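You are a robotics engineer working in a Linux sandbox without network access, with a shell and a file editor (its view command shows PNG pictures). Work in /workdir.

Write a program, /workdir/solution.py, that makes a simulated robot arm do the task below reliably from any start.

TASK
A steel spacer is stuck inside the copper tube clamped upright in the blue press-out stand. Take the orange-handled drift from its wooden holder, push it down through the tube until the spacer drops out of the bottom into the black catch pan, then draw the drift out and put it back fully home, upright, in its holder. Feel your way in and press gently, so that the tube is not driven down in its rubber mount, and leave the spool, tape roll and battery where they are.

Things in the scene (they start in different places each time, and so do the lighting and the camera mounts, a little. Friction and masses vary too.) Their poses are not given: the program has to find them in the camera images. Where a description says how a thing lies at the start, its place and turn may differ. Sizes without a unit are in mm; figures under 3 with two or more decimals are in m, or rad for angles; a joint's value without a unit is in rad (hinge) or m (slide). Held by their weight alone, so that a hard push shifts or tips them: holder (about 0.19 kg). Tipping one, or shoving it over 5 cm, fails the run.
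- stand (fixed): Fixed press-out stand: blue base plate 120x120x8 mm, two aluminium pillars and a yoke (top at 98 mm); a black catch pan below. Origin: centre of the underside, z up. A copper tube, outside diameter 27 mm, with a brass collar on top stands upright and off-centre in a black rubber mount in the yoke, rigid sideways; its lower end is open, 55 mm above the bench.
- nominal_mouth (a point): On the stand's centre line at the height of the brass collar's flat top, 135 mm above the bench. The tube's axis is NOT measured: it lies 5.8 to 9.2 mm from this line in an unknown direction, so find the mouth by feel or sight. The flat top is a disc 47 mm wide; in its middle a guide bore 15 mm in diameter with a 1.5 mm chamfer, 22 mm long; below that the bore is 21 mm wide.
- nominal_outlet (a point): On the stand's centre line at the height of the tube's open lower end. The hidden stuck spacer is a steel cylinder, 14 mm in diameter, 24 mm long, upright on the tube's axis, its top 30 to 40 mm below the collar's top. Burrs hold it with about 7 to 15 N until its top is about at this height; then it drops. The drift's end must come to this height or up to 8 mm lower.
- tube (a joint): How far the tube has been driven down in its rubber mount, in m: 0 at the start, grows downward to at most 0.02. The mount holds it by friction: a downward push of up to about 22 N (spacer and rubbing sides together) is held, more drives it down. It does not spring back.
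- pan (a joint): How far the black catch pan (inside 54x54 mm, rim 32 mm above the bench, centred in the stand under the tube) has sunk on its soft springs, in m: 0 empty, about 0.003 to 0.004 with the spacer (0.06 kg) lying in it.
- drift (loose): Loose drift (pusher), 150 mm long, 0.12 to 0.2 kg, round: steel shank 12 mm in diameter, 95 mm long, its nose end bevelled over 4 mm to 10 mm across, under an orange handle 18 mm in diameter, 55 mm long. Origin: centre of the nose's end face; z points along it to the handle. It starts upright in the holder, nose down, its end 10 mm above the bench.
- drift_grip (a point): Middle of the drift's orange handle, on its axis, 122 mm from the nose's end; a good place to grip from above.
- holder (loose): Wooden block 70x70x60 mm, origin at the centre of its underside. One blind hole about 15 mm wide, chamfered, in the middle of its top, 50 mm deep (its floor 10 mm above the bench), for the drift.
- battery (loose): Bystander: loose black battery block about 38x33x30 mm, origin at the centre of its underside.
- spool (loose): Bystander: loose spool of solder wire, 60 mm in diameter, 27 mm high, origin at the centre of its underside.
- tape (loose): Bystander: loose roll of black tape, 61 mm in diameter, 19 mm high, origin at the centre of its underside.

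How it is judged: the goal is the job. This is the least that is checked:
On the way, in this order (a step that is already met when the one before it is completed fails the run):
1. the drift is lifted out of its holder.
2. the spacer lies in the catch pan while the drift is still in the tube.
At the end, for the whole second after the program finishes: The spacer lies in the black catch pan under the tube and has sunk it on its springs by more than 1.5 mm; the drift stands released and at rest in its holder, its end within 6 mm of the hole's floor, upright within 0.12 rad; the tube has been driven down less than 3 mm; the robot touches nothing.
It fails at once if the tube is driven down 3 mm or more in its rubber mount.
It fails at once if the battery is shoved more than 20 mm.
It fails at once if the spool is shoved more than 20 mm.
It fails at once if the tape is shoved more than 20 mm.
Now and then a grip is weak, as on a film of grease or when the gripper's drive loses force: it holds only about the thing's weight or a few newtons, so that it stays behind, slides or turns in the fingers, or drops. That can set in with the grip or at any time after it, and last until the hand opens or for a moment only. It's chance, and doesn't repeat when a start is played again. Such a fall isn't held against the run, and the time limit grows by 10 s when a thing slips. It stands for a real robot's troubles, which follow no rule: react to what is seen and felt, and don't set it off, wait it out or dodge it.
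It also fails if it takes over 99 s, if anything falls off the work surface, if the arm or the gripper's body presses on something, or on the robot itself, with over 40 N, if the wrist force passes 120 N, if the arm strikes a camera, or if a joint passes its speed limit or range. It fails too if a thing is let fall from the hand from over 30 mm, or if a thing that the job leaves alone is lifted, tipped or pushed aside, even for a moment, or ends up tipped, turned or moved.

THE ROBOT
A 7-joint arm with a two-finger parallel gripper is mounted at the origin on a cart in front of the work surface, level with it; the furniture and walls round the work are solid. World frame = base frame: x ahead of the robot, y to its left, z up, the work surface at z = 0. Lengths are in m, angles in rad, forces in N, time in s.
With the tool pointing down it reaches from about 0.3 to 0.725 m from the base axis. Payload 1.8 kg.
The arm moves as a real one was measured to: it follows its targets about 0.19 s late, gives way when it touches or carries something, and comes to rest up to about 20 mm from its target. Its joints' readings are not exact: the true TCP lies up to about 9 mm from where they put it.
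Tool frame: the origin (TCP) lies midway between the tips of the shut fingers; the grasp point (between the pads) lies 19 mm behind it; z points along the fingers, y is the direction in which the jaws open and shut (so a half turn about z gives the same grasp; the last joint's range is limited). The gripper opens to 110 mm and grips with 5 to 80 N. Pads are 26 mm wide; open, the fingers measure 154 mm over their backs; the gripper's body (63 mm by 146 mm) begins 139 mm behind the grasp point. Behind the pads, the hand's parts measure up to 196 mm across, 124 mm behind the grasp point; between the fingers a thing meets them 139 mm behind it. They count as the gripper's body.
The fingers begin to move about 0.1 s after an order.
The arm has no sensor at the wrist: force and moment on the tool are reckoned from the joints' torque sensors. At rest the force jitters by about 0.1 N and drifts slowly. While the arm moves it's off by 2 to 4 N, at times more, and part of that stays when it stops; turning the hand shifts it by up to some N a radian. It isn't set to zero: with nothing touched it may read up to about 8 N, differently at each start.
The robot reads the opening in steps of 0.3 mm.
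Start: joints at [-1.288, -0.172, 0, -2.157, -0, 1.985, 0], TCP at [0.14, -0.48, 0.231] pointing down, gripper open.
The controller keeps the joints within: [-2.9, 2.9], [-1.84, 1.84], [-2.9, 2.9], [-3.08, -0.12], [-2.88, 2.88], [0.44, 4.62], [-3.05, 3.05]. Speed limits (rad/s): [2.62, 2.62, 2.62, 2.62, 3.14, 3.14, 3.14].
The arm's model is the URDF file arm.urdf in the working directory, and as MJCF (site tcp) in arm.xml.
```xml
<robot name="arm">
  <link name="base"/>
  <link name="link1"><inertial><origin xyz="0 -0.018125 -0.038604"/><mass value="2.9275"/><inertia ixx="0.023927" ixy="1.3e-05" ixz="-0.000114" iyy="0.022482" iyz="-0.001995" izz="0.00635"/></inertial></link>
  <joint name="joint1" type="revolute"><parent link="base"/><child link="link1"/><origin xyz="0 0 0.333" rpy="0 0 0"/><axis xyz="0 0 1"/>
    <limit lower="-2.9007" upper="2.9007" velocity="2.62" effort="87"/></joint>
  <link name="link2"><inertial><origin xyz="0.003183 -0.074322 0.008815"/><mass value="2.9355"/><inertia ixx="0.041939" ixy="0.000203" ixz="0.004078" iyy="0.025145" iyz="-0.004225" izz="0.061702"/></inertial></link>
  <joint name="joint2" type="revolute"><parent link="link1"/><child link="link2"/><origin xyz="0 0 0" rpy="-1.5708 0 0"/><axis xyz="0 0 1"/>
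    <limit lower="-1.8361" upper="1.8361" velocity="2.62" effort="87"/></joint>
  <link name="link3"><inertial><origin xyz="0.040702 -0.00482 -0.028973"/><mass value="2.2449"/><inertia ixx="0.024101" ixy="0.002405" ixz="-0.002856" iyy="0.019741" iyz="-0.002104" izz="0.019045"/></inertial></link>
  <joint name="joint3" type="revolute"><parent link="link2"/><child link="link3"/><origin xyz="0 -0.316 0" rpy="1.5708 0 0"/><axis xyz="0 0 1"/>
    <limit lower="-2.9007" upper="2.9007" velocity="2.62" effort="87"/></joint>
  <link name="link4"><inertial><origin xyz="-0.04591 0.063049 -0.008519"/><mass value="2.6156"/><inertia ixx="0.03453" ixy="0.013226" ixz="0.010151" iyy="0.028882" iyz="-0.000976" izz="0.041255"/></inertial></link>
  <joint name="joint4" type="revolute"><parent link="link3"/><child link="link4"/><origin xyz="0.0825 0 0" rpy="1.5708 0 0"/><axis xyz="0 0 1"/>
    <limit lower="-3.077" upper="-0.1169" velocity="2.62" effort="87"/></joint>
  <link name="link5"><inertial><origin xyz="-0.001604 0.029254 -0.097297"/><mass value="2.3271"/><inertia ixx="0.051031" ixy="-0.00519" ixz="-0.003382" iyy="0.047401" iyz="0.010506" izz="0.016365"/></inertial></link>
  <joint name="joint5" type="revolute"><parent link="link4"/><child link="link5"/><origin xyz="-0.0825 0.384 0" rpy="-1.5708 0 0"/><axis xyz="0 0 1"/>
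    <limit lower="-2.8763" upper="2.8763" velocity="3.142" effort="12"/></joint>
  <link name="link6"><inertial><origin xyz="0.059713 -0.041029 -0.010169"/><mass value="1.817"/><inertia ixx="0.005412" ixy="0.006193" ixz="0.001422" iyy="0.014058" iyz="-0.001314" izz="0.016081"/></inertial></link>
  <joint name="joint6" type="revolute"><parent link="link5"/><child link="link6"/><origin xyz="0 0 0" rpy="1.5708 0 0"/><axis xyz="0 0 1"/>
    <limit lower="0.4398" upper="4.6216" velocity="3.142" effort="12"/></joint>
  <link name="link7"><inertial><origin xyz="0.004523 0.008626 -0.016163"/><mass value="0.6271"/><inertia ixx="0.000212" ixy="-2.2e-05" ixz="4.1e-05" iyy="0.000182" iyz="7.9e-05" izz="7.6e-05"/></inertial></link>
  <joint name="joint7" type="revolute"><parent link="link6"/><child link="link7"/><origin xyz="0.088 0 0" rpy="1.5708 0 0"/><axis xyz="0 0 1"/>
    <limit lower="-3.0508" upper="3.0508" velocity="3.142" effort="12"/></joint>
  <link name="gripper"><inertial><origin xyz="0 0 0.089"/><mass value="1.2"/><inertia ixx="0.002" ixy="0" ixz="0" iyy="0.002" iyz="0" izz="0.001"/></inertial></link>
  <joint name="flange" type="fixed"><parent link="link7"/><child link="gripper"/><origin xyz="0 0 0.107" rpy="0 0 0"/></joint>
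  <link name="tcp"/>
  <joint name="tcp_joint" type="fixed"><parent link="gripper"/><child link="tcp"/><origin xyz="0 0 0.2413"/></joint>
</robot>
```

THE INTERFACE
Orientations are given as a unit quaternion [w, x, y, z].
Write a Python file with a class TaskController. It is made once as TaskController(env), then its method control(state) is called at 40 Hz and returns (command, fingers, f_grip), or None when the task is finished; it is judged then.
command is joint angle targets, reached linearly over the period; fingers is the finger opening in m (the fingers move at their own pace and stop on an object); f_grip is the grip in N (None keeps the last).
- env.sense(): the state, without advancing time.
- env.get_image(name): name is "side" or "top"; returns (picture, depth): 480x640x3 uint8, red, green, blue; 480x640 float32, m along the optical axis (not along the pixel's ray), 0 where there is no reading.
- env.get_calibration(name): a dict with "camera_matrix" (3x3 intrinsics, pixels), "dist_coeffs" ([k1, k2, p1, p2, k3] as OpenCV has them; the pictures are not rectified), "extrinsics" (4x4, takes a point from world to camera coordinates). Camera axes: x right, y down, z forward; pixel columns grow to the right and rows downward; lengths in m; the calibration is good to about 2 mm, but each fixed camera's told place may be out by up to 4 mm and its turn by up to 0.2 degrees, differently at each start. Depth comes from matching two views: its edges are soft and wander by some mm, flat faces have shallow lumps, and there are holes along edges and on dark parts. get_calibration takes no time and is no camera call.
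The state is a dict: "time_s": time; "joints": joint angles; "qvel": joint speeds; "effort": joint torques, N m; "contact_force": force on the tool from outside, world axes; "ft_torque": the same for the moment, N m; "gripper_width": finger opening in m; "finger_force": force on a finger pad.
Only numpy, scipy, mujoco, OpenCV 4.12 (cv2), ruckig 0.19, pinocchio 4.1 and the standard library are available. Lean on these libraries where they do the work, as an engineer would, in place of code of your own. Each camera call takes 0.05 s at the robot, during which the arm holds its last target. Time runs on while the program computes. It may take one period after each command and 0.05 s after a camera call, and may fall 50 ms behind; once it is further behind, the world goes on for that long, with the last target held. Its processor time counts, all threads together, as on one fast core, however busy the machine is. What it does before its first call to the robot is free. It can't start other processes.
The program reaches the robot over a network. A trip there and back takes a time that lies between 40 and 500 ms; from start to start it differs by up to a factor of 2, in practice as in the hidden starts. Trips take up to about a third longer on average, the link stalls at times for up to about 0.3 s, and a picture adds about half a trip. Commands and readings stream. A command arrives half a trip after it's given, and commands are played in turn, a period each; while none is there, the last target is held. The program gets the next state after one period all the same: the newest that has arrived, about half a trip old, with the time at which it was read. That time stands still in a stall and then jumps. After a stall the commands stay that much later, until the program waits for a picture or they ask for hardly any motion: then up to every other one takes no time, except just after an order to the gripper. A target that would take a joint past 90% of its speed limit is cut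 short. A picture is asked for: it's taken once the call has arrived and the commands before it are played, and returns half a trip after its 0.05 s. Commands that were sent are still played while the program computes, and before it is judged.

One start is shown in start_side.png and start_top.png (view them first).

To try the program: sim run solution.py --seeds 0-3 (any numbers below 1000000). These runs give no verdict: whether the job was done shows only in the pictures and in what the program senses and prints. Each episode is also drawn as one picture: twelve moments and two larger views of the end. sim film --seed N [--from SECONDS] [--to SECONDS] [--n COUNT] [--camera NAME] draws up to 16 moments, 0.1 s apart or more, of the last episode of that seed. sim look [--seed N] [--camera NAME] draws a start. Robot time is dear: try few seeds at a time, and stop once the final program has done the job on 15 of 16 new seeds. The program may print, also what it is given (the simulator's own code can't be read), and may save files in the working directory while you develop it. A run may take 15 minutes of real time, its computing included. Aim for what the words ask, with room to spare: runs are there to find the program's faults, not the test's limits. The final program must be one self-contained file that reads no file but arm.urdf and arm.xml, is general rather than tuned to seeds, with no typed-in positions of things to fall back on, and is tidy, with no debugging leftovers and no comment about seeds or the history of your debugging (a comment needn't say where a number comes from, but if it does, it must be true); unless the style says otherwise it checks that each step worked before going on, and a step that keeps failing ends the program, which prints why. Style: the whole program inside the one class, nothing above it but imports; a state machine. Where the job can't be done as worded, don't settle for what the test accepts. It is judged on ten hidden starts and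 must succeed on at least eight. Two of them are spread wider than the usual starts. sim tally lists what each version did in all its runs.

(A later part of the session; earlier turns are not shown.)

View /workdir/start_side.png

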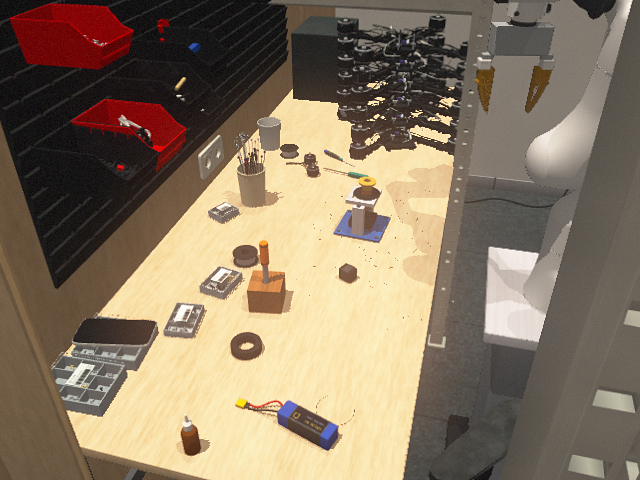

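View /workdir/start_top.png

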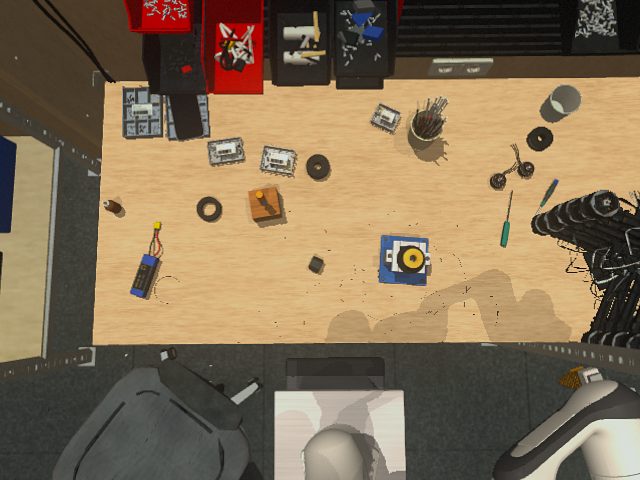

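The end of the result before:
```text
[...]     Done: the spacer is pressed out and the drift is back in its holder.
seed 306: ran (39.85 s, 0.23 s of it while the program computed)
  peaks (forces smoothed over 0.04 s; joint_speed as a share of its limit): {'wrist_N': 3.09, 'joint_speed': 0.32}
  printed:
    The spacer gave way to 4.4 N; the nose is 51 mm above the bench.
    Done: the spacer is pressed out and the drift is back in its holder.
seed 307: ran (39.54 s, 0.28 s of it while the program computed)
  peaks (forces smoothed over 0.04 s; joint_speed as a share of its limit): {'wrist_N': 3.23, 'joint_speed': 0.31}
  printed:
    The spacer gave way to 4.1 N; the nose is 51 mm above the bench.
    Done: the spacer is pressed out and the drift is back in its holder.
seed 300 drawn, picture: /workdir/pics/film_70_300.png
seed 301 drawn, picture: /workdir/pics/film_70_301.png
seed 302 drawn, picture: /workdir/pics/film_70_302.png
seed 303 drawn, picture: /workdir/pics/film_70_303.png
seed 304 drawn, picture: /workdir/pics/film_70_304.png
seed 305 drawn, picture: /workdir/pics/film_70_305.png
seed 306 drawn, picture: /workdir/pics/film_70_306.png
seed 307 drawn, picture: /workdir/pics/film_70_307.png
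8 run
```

```bash
cd /workdir; sim run solution.py --seeds 308-315 | grep -v drawn; python - <<'E'
import cv2,glob,numpy as np
for k,seeds in enumerate((range(300,308),range(308,316))):
    T=[]
    for s in seeds:
        im=cv2.imread(sorted(glob.glob(f'pics/film_*_{s}.png'))[-1]);c=cv2.resize(im[790:1050,750:1030],None,fx=1.75,fy=1.75,interpolation=cv2.INTER_CUBIC);c=(255*(c/255)**.7).astype('u1')
        b=(255*(cv2.resize(im[57:187,75:215],(490,455),interpolation=cv2.INTER_CUBIC)/255)**.7).astype('u1')
        cv2.putText(c,str(s),(4,22),0,.8,(255,255,0),2);T.append(np.vstack([b,c]))
    cv2.imwrite('ab'[k]+'.png',np.vstack([np.hstack(T[:4]),np.hstack(T[4:])]))
E
sim tally solution.py
```

View /workdir/a.png

View /workdir/b.png

```text
seed 308: ran (47.2 s, 0.34 s of it while the program computed)
  peaks (forces smoothed over 0.04 s; joint_speed as a share of its limit): {'wrist_N': 3.0, 'joint_speed': 0.36}
  printed:
    The drift has slipped 26 mm in the fingers during 'lift'.
    The spacer gave way to 3.1 N; the nose is 52 mm above the bench.
    Done: the spacer is pressed out and the drift is back in its holder.
seed 309: ran (48.06 s, 0.28 s of it while the program computed)
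  peaks (forces smoothed over 0.04 s; joint_speed as a share of its limit): {'wrist_N': 3.13, 'joint_speed': 0.31}
  printed:
    The drift has slipped 26 mm in the fingers during 'lift'.
    The spacer gave way to 3.5 N; the nose is 51 mm above the bench.
    Done: the spacer is pressed out and the drift is back in its holder.
seed 310: ran (38.57 s, 0.23 s of it while the program computed)
  peaks (forces smoothed over 0.04 s; joint_speed as a share of its limit): {'wrist_N': 3.32, 'joint_speed': 0.38}
  printed:
    The spacer gave way to 3.9 N; the nose is 51 mm above the bench.
    Done: the spacer is pressed out and the drift is back in its holder.
seed 311: ran (43.21 s, 0.32 s of it while the program computed)
  peaks (forces smoothed over 0.04 s; joint_speed as a share of its limit): {'wrist_N': 4.18, 'joint_speed': 0.32}
  printed:
    The spacer gave way to 4.0 N; the nose is 49 mm above the bench.
    Done: the spacer is pressed out and the drift is back in its holder.
seed 312: ran (41.6 s, 0.27 s of it while the program computed)
  peaks (forces smoothed over 0.04 s; joint_speed as a share of its limit): {'wrist_N': 3.35, 'joint_speed': 0.31}
  printed:
    The spacer gave way to 5.2 N; the nose is 51 mm above the bench.
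    Done: the spacer is pressed out and the drift is back in its holder.
seed 313: ran (39.58 s, 0.31 s of it while the program computed)
  peaks (forces smoothed over 0.04 s; joint_speed as a share of its limit): {'wrist_N': 3.13, 'joint_speed': 0.31}
  printed:
    The spacer gave way to 3.7 N; the nose is 50 mm above the bench.
    Done: the spacer is pressed out and the drift is back in its holder.
seed 314: ran (40.98 s, 0.22 s of it while the program computed)
  peaks (forces smoothed over 0.04 s; joint_speed as a share of its limit): {'wrist_N': 3.29, 'joint_speed': 0.31}
  printed:
    The spacer gave way to 4.2 N; the nose is 50 mm above the bench.
    Done: the spacer is pressed out and the drift is back in its holder.
seed 315: ran (39.5 s, 0.33 s of it while the program computed)
  peaks (forces smoothed over 0.04 s; joint_speed as a share of its limit): {'wrist_N': 3.42, 'joint_speed': 0.31}
  printed:
    The spacer gave way to 4.6 N; the nose is 51 mm above the bench.
    Done: the spacer is pressed out and the drift is back in its holder.
8 run
version 1, grab.py: 6 runs, on seeds 0-5; peak wrist force 0 N, highest fall 0 mm, largest shift of a thing to be left alone 0 mm
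version 2, e1.py: 2 runs, on seeds 0-1; peak wrist force 15 N, highest fall 0 mm, largest shift of a thing to be left alone 0 mm
version 3, e2.py: 1 runs, on seeds 2; peak wrist force 4 N, highest fall 0 mm, largest shift of a thing to be left alone 0 mm
version 4, dev.py: 2 runs, on seeds 0-1; peak wrist force 3 N, highest fall 11 mm, largest shift of a thing to be left alone 60 mm
version 5, dev.py: 2 runs, on seeds 0-1; peak wrist force 3 N, highest fall 0 mm, largest shift of a thing to be left alone 0 mm
version 6, dev.py: 3 runs, on seeds 2-4; peak wrist force 4 N, highest fall 10 mm, largest shift of a thing to be left alone 67 mm
version 7, dev.py: 2 runs, on seeds 5-6; peak wrist force 10 N, highest fall 135 mm, largest shift of a thing to be left alone 66 mm
version 8, dev.py: 3 runs, on seeds 7-9; peak wrist force 9 N, highest fall 138 mm, largest shift of a thing to be left alone 66 mm
version 9, grab2.py: 36 runs, on seeds 100-135; peak wrist force 0 N, highest fall 0 mm, largest shift of a thing to be left alone 0 mm
version 10, dev.py: 5 runs, on seeds 7,200-203; peak wrist force 4 N, highest fall 10 mm, largest shift of a thing to be left alone 67 mm
version 11, solution.py as it stands: 16 runs, on seeds 300-315; peak wrist force 4 N, highest fall 11 mm, largest shift of a thing to be left alone 67 mm
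```

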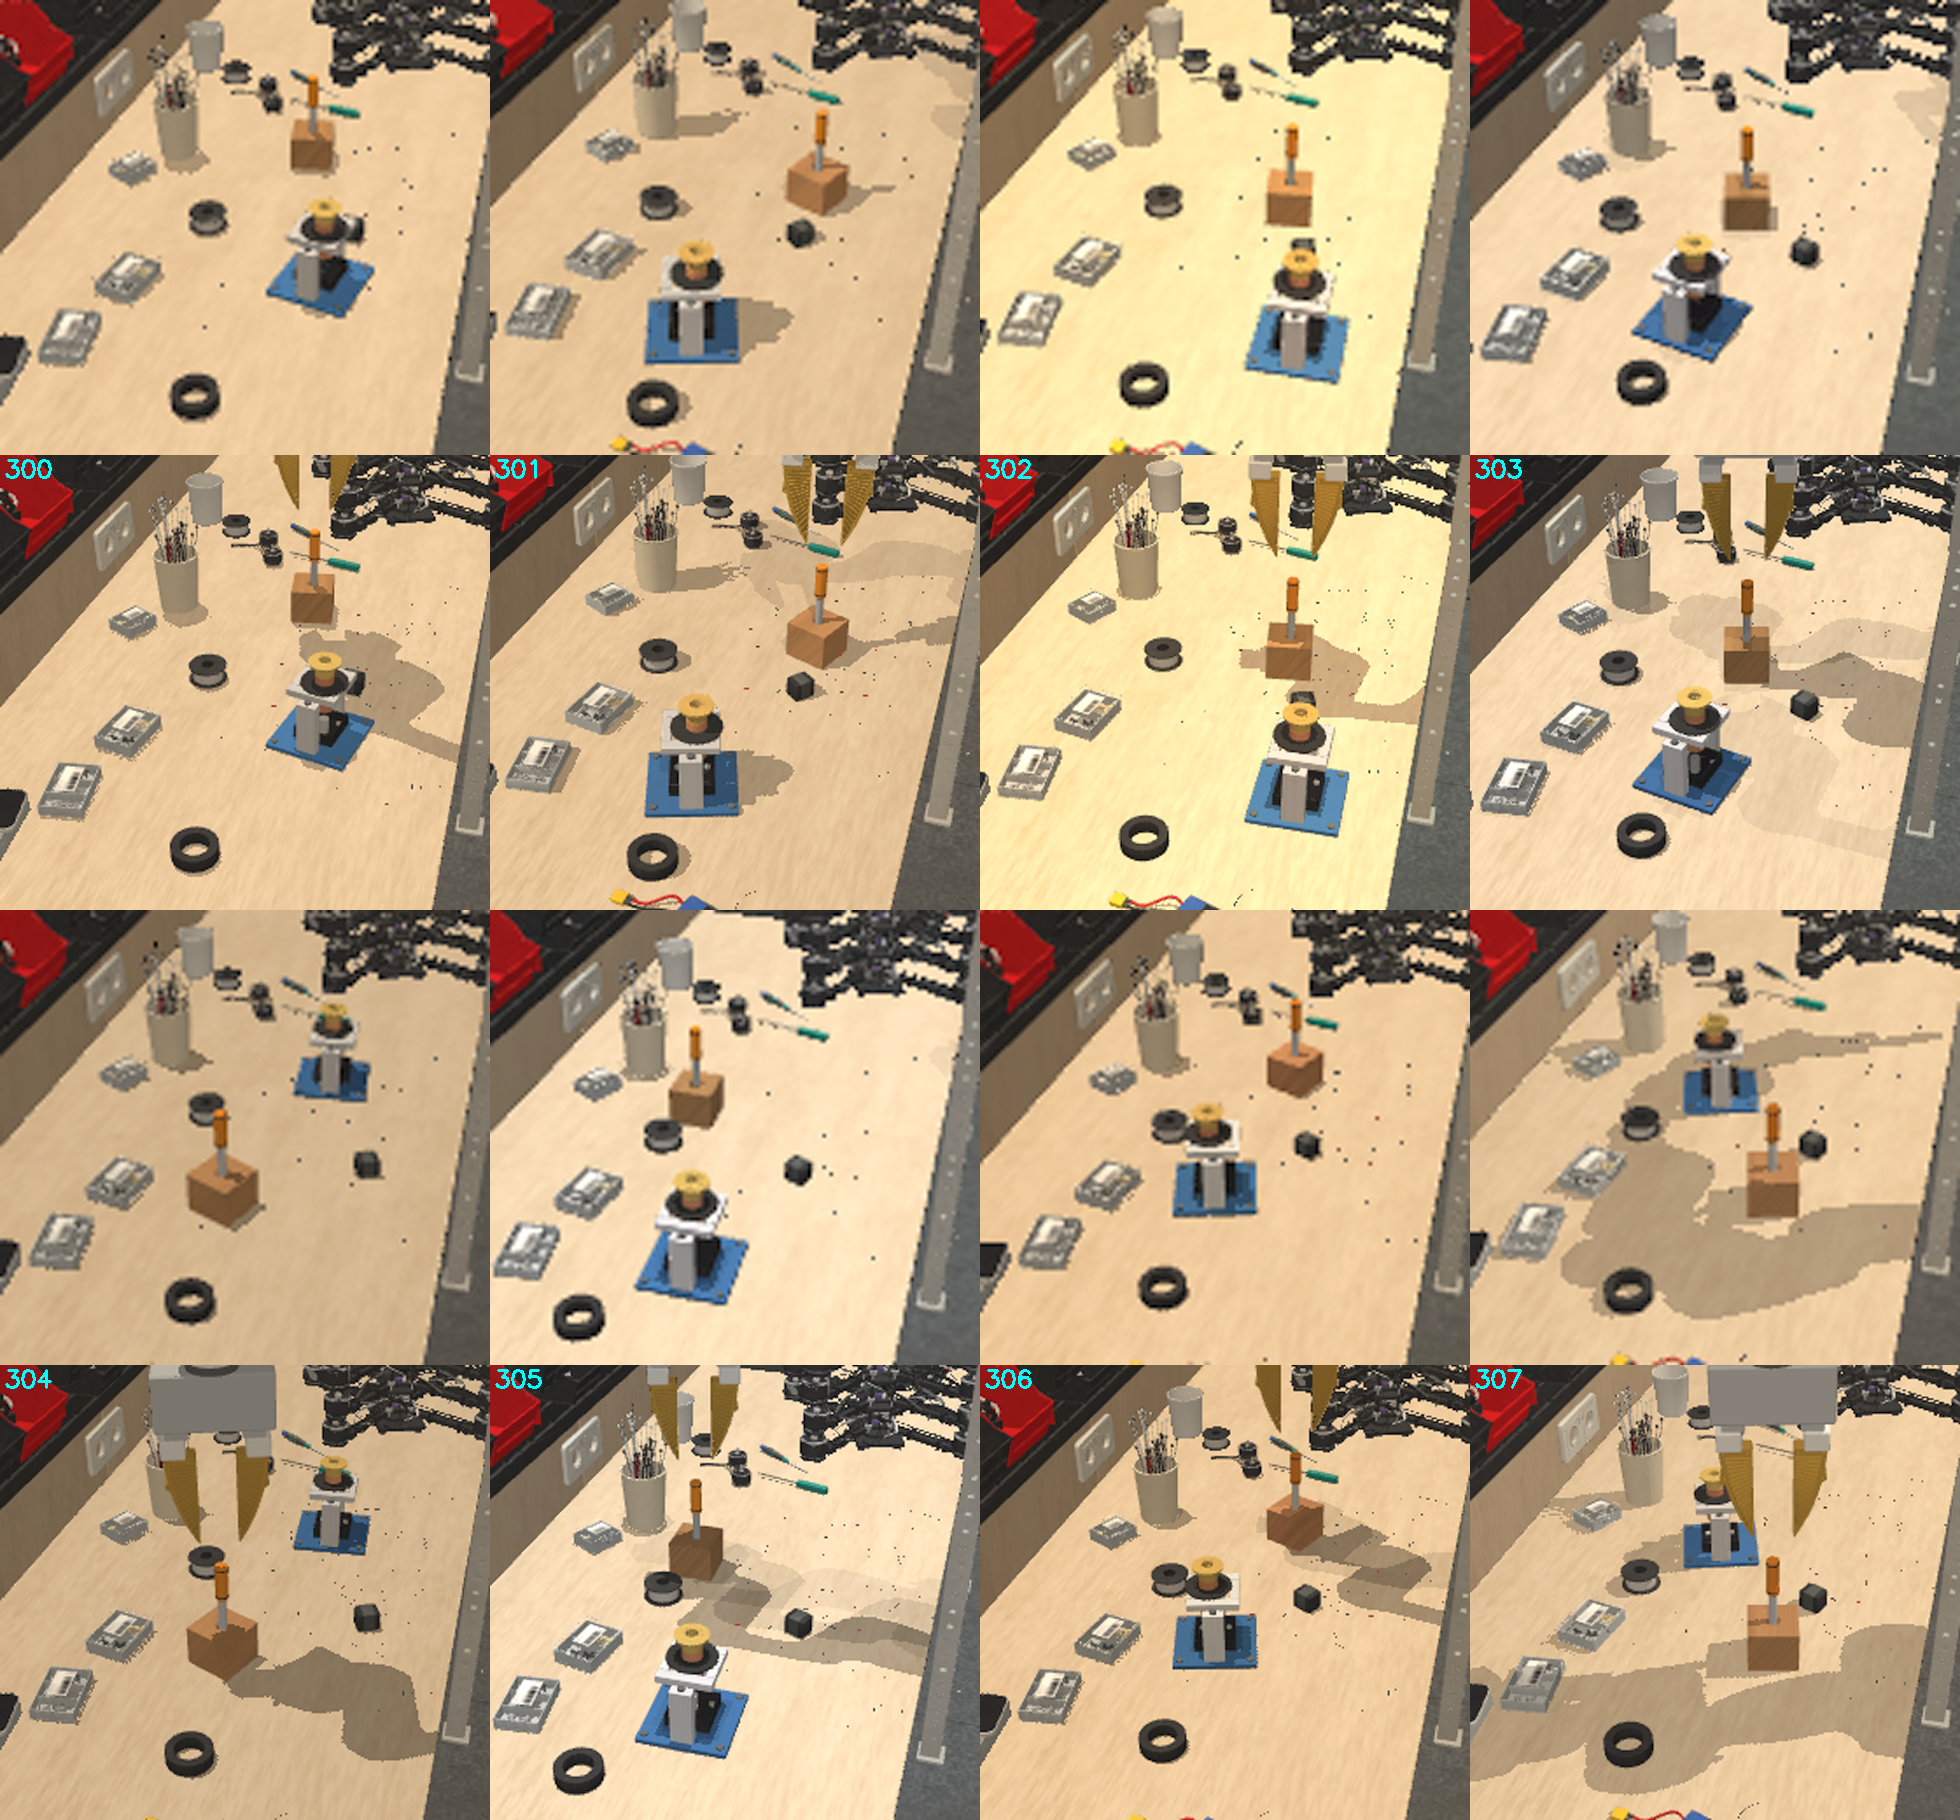

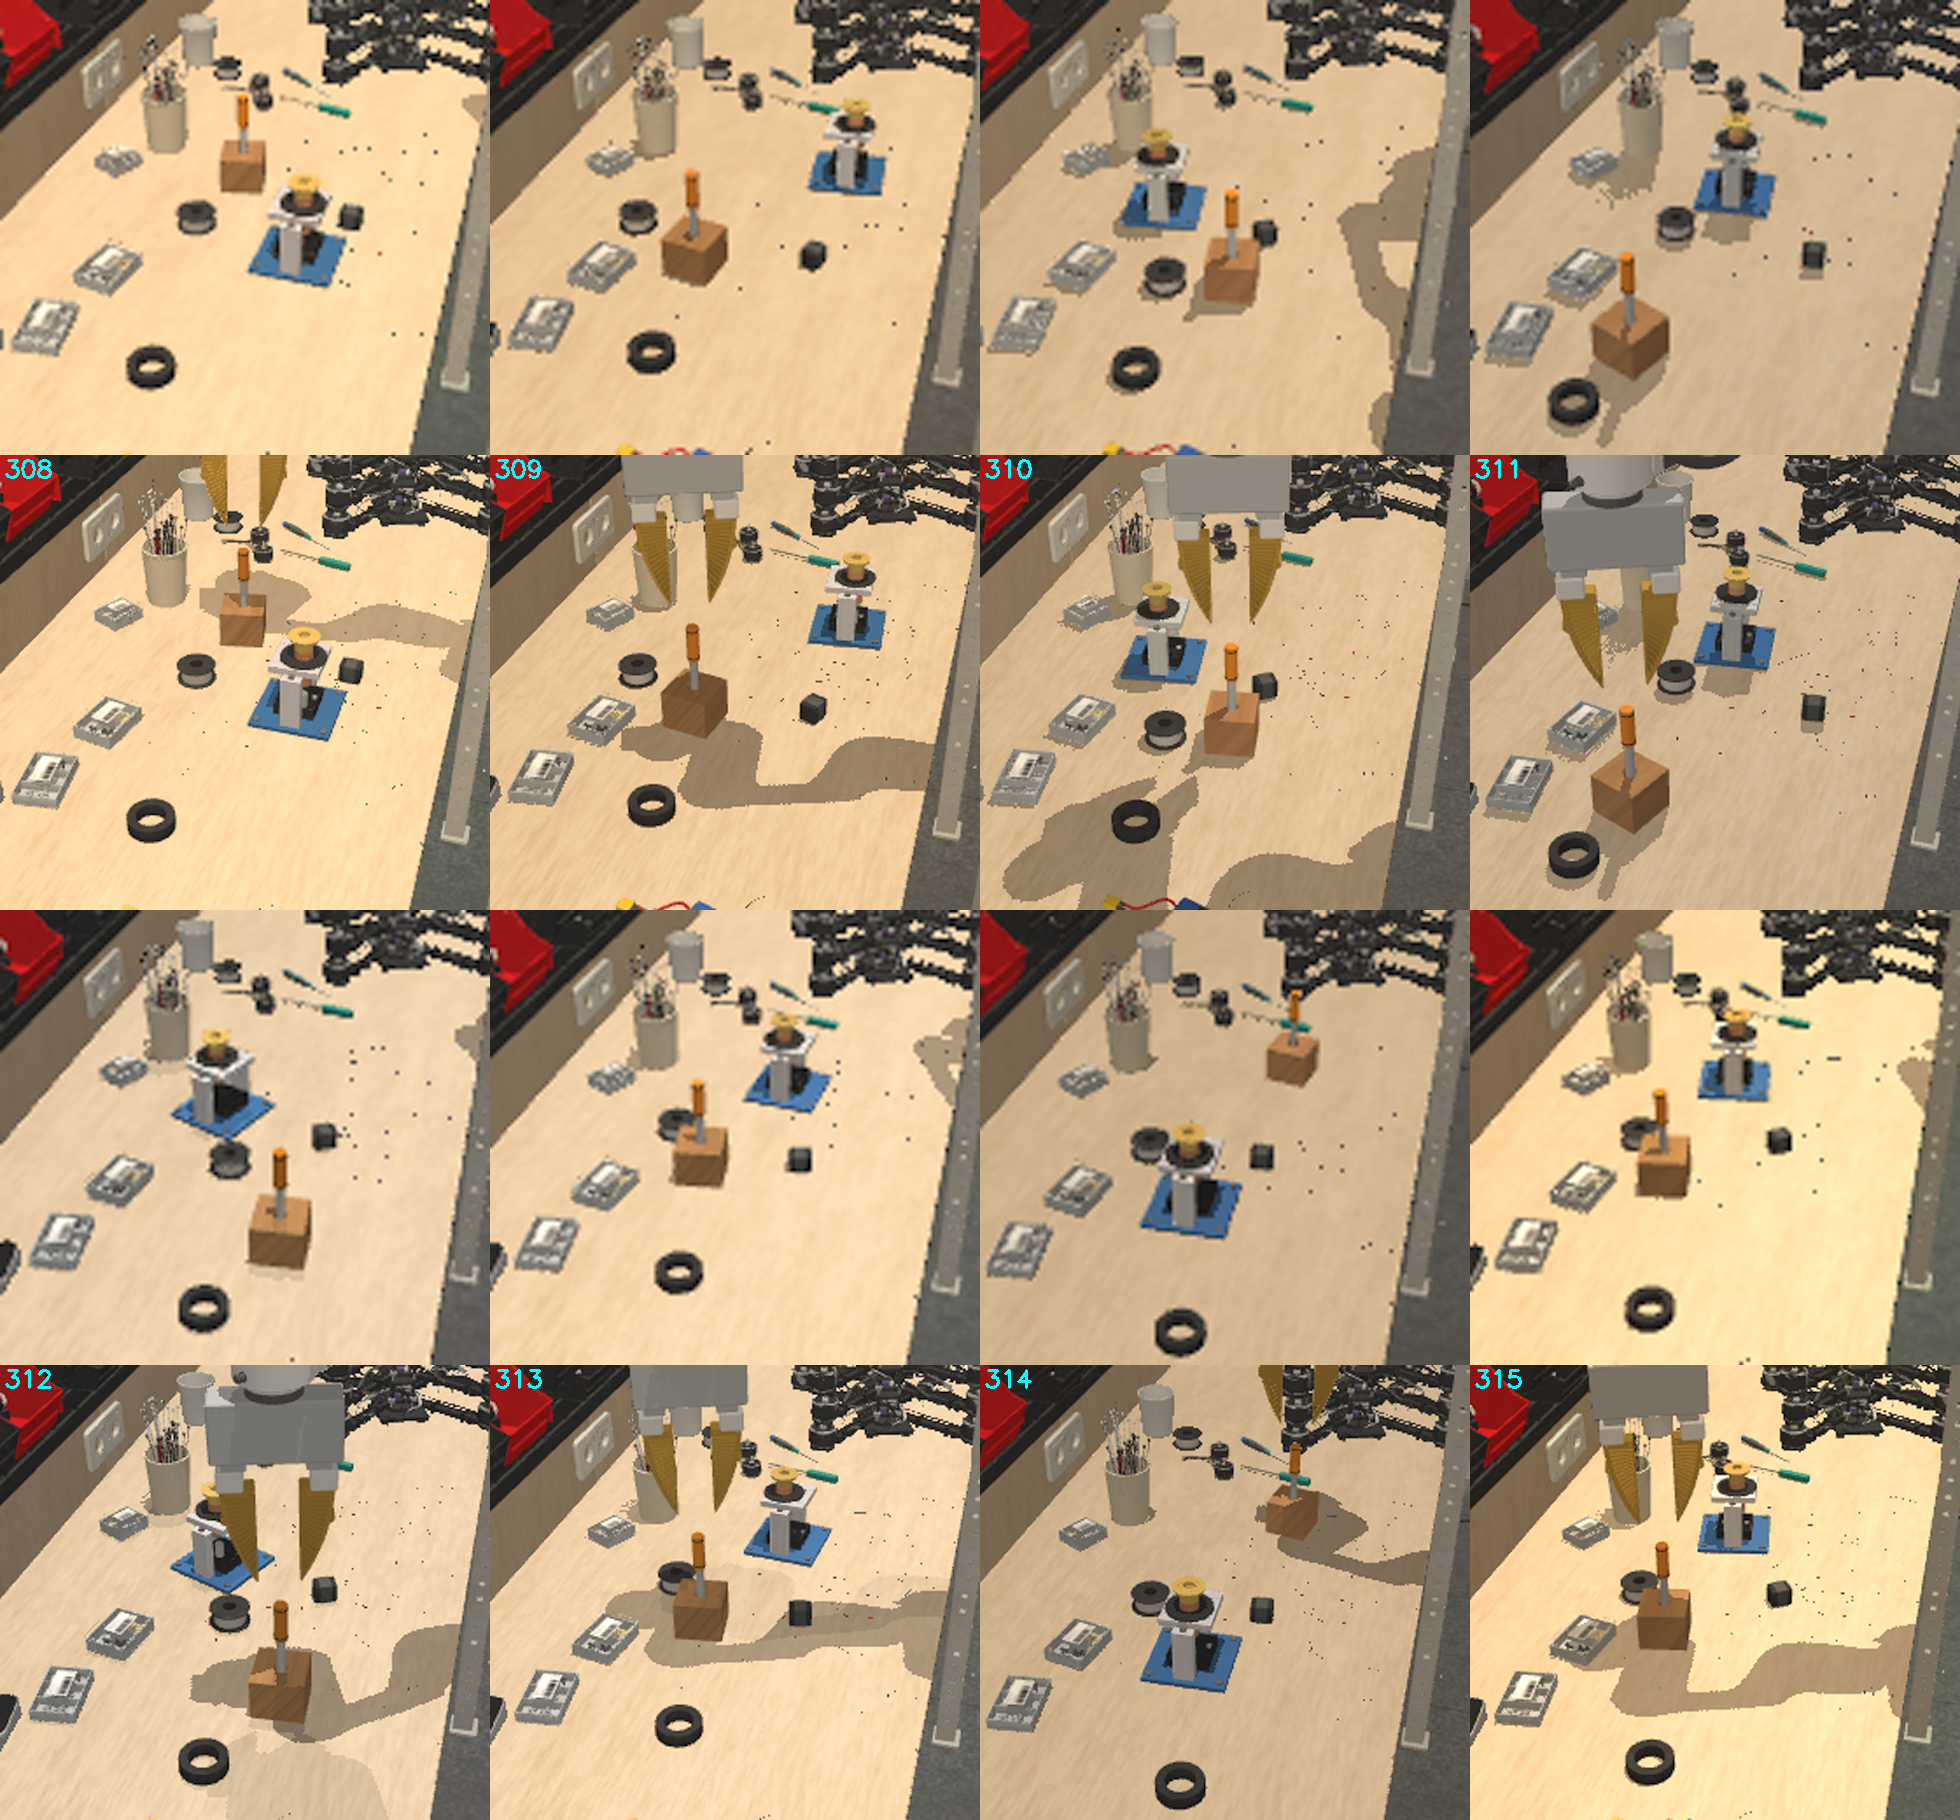

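```bash
cd /workdir; python - <<'E'
import pickle,numpy as np,cv2
for name,ids,t in(('v6',['69623','53689','19807'],67),('v8',['68537','19788'],66),('v10',['98310','04290','89964','17372','71757'],67)):
    tops=[]
    for i in ids:
        L=[l for l in pickle.load(open(f'd/r{i}.pk','rb'))['log'] if l['tag']=='press']
        tops.append(round(next(l['nose'][2] for l in L if l['push']>1.8 and l['nose'][2]<.108)*1e3,1))
    print(name,'spacer tops',tops,'tally',t,'=> highest top minus shift',round(max(tops)-t,1))
import ast;m=ast.parse(open('solution.py').read());print([type(n).__name__ for n in m.body])
E
grep -n -i "seed\|debug\|pickle\|open(" solution.py; wc -l solution.py
```

```text
v6 spacer tops [np.float64(101.4), np.float64(104.6), np.float64(98.3)] tally 67 => highest top minus shift 37.6
v8 spacer tops [np.float64(96.7), np.float64(100.3)] tally 66 => highest top minus shift 34.3
v10 spacer tops [np.float64(101.1), np.float64(96.7), np.float64(98.5), np.float64(100.6), np.float64(104.9)] tally 67 => highest top minus shift 37.9
['ImportFrom', 'Import', 'Import', 'Import', 'Import', 'ImportFrom', 'ImportFrom', 'ImportFrom', 'ClassDef']
917 solution.py
```

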